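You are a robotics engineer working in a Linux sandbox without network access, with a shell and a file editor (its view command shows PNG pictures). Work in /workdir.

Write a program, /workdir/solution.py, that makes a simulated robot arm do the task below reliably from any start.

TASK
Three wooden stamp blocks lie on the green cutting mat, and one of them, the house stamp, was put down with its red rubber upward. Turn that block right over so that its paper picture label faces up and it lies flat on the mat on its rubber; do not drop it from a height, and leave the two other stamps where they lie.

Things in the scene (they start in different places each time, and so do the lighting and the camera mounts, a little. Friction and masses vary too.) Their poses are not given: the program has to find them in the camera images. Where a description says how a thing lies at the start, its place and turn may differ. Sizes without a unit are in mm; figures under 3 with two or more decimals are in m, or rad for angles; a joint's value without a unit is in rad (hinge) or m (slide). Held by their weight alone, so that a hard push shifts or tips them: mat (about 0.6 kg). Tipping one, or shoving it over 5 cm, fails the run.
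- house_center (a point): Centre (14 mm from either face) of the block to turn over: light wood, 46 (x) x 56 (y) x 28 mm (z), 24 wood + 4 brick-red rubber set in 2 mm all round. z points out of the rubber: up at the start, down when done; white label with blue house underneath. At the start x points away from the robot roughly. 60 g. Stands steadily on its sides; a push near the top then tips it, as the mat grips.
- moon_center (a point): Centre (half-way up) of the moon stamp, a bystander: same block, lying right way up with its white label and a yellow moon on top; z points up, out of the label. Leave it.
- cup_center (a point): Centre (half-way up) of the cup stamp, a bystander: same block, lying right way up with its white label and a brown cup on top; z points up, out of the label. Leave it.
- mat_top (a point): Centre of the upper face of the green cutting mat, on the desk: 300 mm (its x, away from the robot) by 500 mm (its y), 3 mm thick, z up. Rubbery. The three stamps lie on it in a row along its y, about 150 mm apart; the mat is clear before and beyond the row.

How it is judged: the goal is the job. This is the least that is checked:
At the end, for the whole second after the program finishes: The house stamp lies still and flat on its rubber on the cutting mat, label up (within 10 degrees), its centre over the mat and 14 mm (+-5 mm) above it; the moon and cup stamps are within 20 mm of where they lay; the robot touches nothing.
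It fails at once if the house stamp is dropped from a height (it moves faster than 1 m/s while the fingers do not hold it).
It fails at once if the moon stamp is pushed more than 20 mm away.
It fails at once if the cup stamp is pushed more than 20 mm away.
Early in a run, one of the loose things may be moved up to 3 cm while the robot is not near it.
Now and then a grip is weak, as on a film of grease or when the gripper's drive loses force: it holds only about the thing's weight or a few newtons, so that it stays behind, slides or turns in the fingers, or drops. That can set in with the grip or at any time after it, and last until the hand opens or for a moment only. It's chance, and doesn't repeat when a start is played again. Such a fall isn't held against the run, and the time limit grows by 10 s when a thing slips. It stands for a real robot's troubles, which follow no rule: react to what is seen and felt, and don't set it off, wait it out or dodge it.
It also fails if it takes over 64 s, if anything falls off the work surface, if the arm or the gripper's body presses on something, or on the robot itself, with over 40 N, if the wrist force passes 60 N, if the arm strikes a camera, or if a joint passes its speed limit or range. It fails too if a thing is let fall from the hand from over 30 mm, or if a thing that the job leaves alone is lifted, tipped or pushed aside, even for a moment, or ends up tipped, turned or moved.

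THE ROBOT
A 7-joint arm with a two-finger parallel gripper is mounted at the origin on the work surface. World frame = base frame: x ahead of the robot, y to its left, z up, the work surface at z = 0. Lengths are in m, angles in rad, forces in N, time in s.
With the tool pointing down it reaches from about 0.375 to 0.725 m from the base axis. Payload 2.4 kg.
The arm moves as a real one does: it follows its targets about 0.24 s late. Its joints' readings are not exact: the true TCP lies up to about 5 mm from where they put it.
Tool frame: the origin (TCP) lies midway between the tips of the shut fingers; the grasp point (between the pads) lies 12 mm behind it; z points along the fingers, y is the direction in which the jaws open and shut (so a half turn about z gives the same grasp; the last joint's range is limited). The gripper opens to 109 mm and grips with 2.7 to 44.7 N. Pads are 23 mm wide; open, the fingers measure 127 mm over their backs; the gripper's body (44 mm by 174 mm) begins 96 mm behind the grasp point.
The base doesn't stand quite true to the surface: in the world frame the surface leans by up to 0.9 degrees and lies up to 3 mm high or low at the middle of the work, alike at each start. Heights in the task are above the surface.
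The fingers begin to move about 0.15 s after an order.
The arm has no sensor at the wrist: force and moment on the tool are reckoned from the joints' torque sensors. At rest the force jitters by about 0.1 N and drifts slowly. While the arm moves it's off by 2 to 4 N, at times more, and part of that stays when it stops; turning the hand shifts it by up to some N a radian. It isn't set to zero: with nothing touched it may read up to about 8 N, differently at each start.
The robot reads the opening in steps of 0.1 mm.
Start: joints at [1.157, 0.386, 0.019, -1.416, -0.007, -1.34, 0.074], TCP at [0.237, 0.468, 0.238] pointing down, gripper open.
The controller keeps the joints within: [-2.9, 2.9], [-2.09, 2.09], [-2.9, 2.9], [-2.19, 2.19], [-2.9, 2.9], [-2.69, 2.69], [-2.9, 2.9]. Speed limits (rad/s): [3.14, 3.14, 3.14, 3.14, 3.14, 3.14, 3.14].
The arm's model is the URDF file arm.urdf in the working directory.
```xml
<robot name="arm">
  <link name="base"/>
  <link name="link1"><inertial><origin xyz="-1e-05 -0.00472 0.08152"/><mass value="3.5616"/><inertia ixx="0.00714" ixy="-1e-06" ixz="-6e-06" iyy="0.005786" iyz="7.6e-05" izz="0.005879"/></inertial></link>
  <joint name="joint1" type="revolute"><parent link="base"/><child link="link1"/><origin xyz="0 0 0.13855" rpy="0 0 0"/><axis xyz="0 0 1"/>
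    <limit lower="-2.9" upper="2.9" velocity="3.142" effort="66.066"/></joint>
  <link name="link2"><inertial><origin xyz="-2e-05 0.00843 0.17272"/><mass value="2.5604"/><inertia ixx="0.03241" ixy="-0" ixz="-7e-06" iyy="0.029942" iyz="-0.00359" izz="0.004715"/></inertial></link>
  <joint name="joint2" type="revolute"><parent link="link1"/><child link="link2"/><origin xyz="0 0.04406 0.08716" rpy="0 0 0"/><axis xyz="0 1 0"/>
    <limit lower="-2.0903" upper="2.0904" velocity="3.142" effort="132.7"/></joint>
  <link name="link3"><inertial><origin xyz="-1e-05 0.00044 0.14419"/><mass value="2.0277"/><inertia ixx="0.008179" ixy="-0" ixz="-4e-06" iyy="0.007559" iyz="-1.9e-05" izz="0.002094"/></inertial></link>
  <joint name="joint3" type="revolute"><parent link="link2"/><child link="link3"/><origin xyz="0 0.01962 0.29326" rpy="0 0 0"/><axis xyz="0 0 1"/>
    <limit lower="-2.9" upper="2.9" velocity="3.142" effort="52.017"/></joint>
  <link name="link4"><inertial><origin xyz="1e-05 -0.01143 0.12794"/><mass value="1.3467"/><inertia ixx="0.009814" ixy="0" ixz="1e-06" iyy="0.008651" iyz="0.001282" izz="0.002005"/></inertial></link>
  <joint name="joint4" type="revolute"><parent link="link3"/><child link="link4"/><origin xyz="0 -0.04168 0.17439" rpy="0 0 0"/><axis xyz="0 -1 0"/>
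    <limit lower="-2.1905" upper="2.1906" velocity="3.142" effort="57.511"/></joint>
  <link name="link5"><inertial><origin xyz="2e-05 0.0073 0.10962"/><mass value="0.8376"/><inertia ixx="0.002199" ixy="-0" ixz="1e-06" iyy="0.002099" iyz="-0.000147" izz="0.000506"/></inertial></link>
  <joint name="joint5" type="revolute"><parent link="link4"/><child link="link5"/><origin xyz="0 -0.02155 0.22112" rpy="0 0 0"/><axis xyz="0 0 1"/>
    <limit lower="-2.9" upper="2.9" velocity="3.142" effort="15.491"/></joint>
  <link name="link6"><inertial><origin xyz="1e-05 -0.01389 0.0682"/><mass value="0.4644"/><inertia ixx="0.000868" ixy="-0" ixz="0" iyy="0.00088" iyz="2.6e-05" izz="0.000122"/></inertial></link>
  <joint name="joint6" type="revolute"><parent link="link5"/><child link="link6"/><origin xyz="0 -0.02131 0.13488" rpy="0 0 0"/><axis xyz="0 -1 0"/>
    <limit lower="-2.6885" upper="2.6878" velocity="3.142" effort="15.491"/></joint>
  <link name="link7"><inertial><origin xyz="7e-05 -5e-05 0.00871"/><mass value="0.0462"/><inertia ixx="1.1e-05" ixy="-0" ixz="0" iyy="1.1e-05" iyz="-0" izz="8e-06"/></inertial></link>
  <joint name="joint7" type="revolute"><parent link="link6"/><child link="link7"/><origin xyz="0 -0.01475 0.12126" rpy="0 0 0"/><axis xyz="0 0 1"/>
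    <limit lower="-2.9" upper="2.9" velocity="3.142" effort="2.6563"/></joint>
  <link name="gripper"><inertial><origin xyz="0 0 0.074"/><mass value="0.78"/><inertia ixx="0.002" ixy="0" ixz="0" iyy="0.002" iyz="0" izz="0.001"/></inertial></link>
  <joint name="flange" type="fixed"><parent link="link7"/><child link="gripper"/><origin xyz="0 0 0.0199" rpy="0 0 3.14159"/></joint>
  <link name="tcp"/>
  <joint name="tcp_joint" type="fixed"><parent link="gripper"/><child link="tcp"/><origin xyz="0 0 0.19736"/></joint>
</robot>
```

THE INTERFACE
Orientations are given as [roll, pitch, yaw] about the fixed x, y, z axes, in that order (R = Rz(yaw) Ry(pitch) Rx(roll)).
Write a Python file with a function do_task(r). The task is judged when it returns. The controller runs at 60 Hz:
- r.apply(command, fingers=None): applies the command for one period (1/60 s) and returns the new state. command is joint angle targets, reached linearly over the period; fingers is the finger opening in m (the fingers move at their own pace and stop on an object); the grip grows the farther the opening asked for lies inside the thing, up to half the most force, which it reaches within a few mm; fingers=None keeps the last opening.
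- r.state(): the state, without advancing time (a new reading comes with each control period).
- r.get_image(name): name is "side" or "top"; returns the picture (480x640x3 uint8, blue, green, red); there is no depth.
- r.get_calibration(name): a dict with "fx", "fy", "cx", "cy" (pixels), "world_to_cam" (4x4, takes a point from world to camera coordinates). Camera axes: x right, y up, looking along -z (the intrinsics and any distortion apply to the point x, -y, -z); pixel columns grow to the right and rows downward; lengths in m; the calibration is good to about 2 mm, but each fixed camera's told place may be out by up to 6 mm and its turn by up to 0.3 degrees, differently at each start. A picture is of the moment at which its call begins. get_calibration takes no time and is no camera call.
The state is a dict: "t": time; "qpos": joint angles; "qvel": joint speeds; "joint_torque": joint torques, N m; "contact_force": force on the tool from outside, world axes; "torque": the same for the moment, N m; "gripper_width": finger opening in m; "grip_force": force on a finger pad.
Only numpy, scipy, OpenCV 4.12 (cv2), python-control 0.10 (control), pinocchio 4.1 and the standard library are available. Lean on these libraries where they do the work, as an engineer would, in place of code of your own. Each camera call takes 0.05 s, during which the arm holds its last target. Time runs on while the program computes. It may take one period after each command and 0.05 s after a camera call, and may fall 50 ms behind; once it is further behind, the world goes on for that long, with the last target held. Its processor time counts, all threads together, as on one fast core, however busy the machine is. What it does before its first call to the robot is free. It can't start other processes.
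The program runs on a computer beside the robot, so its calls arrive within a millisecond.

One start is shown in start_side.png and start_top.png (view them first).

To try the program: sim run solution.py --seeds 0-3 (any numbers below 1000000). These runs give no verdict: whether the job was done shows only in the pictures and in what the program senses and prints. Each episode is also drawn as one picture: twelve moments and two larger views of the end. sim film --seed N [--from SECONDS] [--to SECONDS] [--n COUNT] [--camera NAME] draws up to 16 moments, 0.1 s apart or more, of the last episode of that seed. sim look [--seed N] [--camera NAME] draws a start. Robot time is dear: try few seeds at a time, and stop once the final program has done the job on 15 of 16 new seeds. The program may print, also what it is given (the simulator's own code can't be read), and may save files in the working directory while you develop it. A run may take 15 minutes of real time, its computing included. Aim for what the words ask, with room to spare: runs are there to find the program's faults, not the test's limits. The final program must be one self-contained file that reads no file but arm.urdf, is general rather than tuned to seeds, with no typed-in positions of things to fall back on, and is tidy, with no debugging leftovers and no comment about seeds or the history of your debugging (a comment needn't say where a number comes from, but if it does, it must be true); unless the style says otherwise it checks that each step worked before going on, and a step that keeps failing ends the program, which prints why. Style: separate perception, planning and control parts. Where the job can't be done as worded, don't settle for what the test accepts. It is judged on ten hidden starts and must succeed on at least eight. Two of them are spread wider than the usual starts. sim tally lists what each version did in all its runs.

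View /workdir/start_side.png

View /workdir/start_top.png

```bash
cd /workdir; ls -la; cat arm.urdf | head -50; sim --help; nproc
```

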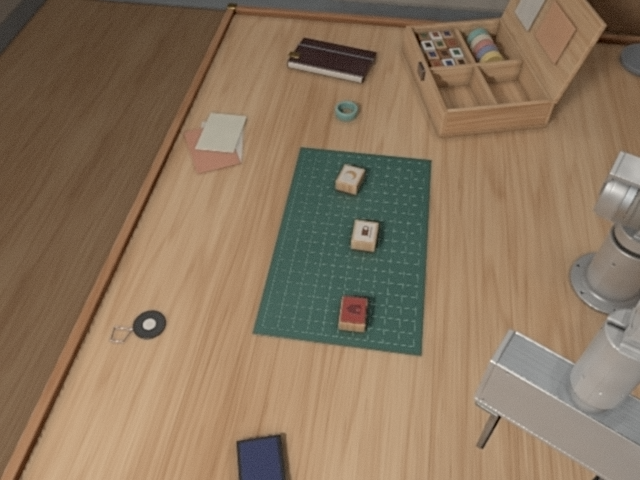

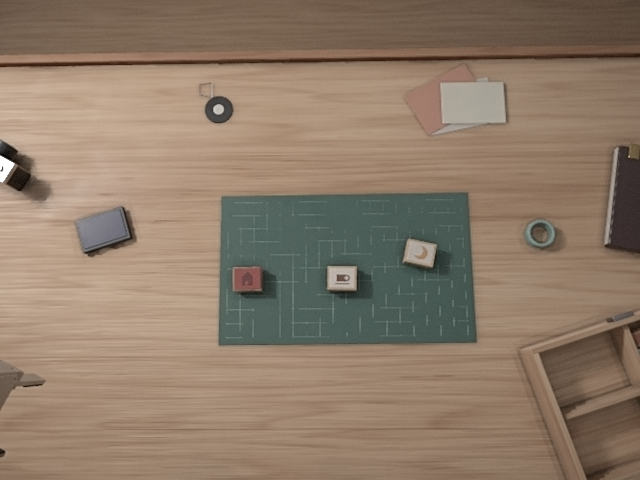

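```text
total 756
drwxr-xr-x  3 agent agent   4096 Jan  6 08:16 .
drwxr-xr-x 23 root  root    4096 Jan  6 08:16 ..
-rw-r--r--  1 agent agent   3473 Jan  1  1970 arm.urdf
drwxr-xr-x  2 agent agent   4096 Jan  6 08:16 pics
-rw-r--r--  1 agent agent 411530 Jan  1  1970 start_side.png
-rw-r--r--  1 agent agent 343876 Jan  1  1970 start_top.png
<robot name="arm">
  <link name="base"/>
  <link name="link1"><inertial><origin xyz="-1e-05 -0.00472 0.08152"/><mass value="3.5616"/><inertia ixx="0.00714" ixy="-1e-06" ixz="-6e-06" iyy="0.005786" iyz="7.6e-05" izz="0.005879"/></inertial></link>
  <joint name="joint1" type="revolute"><parent link="base"/><child link="link1"/><origin xyz="0 0 0.13855" rpy="0 0 0"/><axis xyz="0 0 1"/>
    <limit lower="-2.9" upper="2.9" velocity="3.142" effort="66.066"/></joint>
  <link name="link2"><inertial><origin xyz="-2e-05 0.00843 0.17272"/><mass value="2.5604"/><inertia ixx="0.03241" ixy="-0" ixz="-7e-06" iyy="0.029942" iyz="-0.00359" izz="0.004715"/></inertial></link>
  <joint name="joint2" type="revolute"><parent link="link1"/><child link="link2"/><origin xyz="0 0.04406 0.08716" rpy="0 0 0"/><axis xyz="0 1 0"/>
    <limit lower="-2.0903" upper="2.0904" velocity="3.142" effort="132.7"/></joint>
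  <link name="link3"><inertial><origin xyz="-1e-05 0.00044 0.14419"/><mass value="2.0277"/><inertia ixx="0.008179" ixy="-0" ixz="-4e-06" iyy="0.007559" iyz="-1.9e-05" izz="0.002094"/></inertial></link>
  <joint name="joint3" type="revolute"><parent link="link2"/><child link="link3"/><origin xyz="0 0.01962 0.29326" rpy="0 0 0"/><axis xyz="0 0 1"/>
    <limit lower="-2.9" upper="2.9" velocity="3.142" effort="52.017"/></joint>
  <link name="link4"><inertial><origin xyz="1e-05 -0.01143 0.12794"/><mass value="1.3467"/><inertia ixx="0.009814" ixy="0" ixz="1e-06" iyy="0.008651" iyz="0.001282" izz="0.002005"/></inertial></link>
  <joint name="joint4" type="revolute"><parent link="link3"/><child link="link4"/><origin xyz="0 -0.04168 0.17439" rpy="0 0 0"/><axis xyz="0 -1 0"/>
    <limit lower="-2.1905" upper="2.1906" velocity="3.142" effort="57.511"/></joint>
  <link name="link5"><inertial><origin xyz="2e-05 0.0073 0.10962"/><mass value="0.8376"/><inertia ixx="0.002199" ixy="-0" ixz="1e-06" iyy="0.002099" iyz="-0.000147" izz="0.000506"/></inertial></link>
  <joint name="joint5" type="revolute"><parent link="link4"/><child link="link5"/><origin xyz="0 -0.02155 0.22112" rpy="0 0 0"/><axis xyz="0 0 1"/>
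    <limit lower="-2.9" upper="2.9" velocity="3.142" effort="15.491"/></joint>
  <link name="link6"><inertial><origin xyz="1e-05 -0.01389 0.0682"/><mass value="0.4644"/><inertia ixx="0.000868" ixy="-0" ixz="0" iyy="0.00088" iyz="2.6e-05" izz="0.000122"/></inertial></link>
  <joint name="joint6" type="revolute"><parent link="link5"/><child link="link6"/><origin xyz="0 -0.02131 0.13488" rpy="0 0 0"/><axis xyz="0 -1 0"/>
    <limit lower="-2.6885" upper="2.6878" velocity="3.142" effort="15.491"/></joint>
  <link name="link7"><inertial><origin xyz="7e-05 -5e-05 0.00871"/><mass value="0.0462"/><inertia ixx="1.1e-05" ixy="-0" ixz="0" iyy="1.1e-05" iyz="-0" izz="8e-06"/></inertial></link>
  <joint name="joint7" type="revolute"><parent link="link6"/><child link="link7"/><origin xyz="0 -0.01475 0.12126" rpy="0 0 0"/><axis xyz="0 0 1"/>
    <limit lower="-2.9" upper="2.9" velocity="3.142" effort="2.6563"/></joint>
  <link name="gripper"><inertial><origin xyz="0 0 0.074"/><mass value="0.78"/><inertia ixx="0.002" ixy="0" ixz="0" iyy="0.002" iyz="0" izz="0.001"/></inertial></link>
  <joint name="flange" type="fixed"><parent link="link7"/><child link="gripper"/><origin xyz="0 0 0.0199" rpy="0 0 3.14159"/></joint>
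  <link name="tcp"/>
  <joint name="tcp_joint" type="fixed"><parent link="gripper"/><child link="tcp"/><origin xyz="0 0 0.19736"/></joint>
</robot>usage: sim [-h] {run,look,film,tally} ...

positional arguments:
  {run,look,film,tally}

options:
  -h, --help            show this help message and exit
4
```

```bash
cd /workdir; for c in run look film tally; do sim $c --help; done; ls pics
cat > probe.py <<'E'
import numpy as np, cv2, pickle, time
def do_task(r):
    np.set_printoptions(precision=4, suppress=True)
    s=r.state(); print(s)
    d={}
    for n in ("side","top"):
        c=r.get_calibration(n); print(n,c, np.linalg.inv(np.array(c['world_to_cam'])))
        d[n]=(c,r.get_image(n))
    pickle.dump(d,open(f"data/p{time.time():.3f}.pkl","wb"))
E
mkdir -p data; sim run probe.py --seeds 0-1; ls data pics
```

```text
usage: sim run [-h] [--seeds SEEDS] [--film] program

positional arguments:
  program

options:
  -h, --help     show this help message and exit
  --seeds SEEDS
  --film
usage: sim look [-h] [--seed SEED] [--camera CAMERA]

options:
  -h, --help       show this help message and exit
  --seed SEED
  --camera CAMERA
usage: sim film [-h] [--seed SEED] [--from START] [--to STOP] [--n N]
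                [--camera CAMERA]

options:
  -h, --help       show this help message and exit
  --seed SEED
  --from START
  --to STOP
  --n N
  --camera CAMERA
usage: sim tally [-h] [program]

positional arguments:
  program

options:
  -h, --help  show this help message and exit
seed 0: ran (1.4 s)
  peaks (forces smoothed over 0.04 s; joint_speed as a share of its limit): {'wrist_N': 0.26, 'joint_speed': 0.0}
  printed:
    {'t': 0.0, 'qpos': array([ 1.1594,  0.3857,  0.0219, -1.4164, -0.0055, -1.3417,  0.0755]), 'qvel': array([-0.0028, -0.0007, -0.0021,  0.0008,  0.0005, -0.0011, -0.0001]), 'joint_torque': array([  0.199 , -26.7948,  -0.9997,  10.7735,  -0.1174,  -1.0094,
            -0.1691]), 'contact_force': array([ 2.1568,  2.8761, -4.7365]), 'torque': array([ 0.3291, -0.5368, -0.1776]), 'grip_force': 0.0, 'gripper_width': 0.10890000000000001}
    side {'fx': 608.7277836826786, 'fy': 608.7277836826786, 'cx': 317.8481511086225, 'cy': 238.25942835166973, 'world_to_cam': array([[-0.9864, -0.1626,  0.0245,  0.5358],
           [ 0.14  , -0.7524,  0.6437, -0.1055],
           [-0.0863,  0.6383,  0.7649, -1.1242],
           [ 0.    ,  0.    ,  0.    ,  1.    ]])} [[-0.9864  0.14   -0.0863  0.4463]
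     [-0.1626 -0.7524  0.6383  0.7253]
     [ 0.0245  0.6437  0.7649  0.9148]
     [ 0.      0.      0.      1.    ]]
    top {'fx': 600.2985294529617, 'fy': 600.2985294529617, 'cx': 317.06468549822023, 'cy': 243.82742475267275, 'world_to_cam': array([[-0.0258, -0.9996, -0.0067,  0.0092],
           [ 0.9806, -0.0267,  0.194 , -0.5425],
           [-0.1941, -0.0016,  0.981 , -1.0798],
           [ 0.    ,  0.    ,  0.    ,  1.    ]])} [[-0.0258  0.9806 -0.1941  0.3227]
     [-0.9996 -0.0267 -0.0016 -0.007 ]
     [-0.0067  0.194   0.981   1.1645]
     [ 0.      0.      0.      1.    ]]
seed 1: ran (1.4 s)
  peaks (forces smoothed over 0.04 s; joint_speed as a share of its limit): {'wrist_N': 0.26, 'joint_speed': 0.0}
  printed:
    {'t': 0.0, 'qpos': array([ 1.1594,  0.3857,  0.0219, -1.4164, -0.0055, -1.3417,  0.0755]), 'qvel': array([-0.0027, -0.0004, -0.0003,  0.0016,  0.0006, -0.0018,  0.0002]), 'joint_torque': array([  0.7955, -24.2306,  -0.1128,  11.7791,  -0.3415,   0.6483,
            -0.2106]), 'contact_force': array([ 0.0776, -3.6469, -1.2458]), 'torque': array([-0.1644,  0.0617, -0.2119]), 'grip_force': 0.0, 'gripper_width': 0.10890000000000001}
    side {'fx': 608.7277836826786, 'fy': 608.7277836826786, 'cx': 317.8481511086225, 'cy': 238.25942835166973, 'world_to_cam': array([[-0.992 , -0.1261, -0.0031,  0.5383],
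           [ 0.0949, -0.7625,  0.64  , -0.0736],
           [-0.0831,  0.6346,  0.7684, -1.1474],
           [ 0.    ,  0.    ,  0.    ,  1.    ]])} [[-0.992   0.0949 -0.0831  0.4457]
     [-0.1261 -0.7625  0.6346  0.7399]
     [-0.0031  0.64    0.7684  0.9303]
     [ 0.      0.      0.      1.    ]]
    top {'fx': 600.2985294529617, 'fy': 600.2985294529617, 'cx': 317.06468549822023, 'cy': 243.82742475267275, 'world_to_cam': array([[-0.0408, -0.9991, -0.0127,  0.0306],
           [ 0.9787, -0.0425,  0.2006, -0.5359],
           [-0.201 , -0.0042,  0.9796, -1.1011],
           [ 0.    ,  0.    ,  0.    ,  1.    ]])} [[-0.0408  0.9787 -0.201   0.3045]
     [-0.9991 -0.0425 -0.0042  0.0031]
     [-0.0127  0.2006  0.9796  1.1865]
     [ 0.      0.      0.      1.    ]]
2 run
data:
p1799223441.825.pkl
p1799223441.844.pkl

pics:
```

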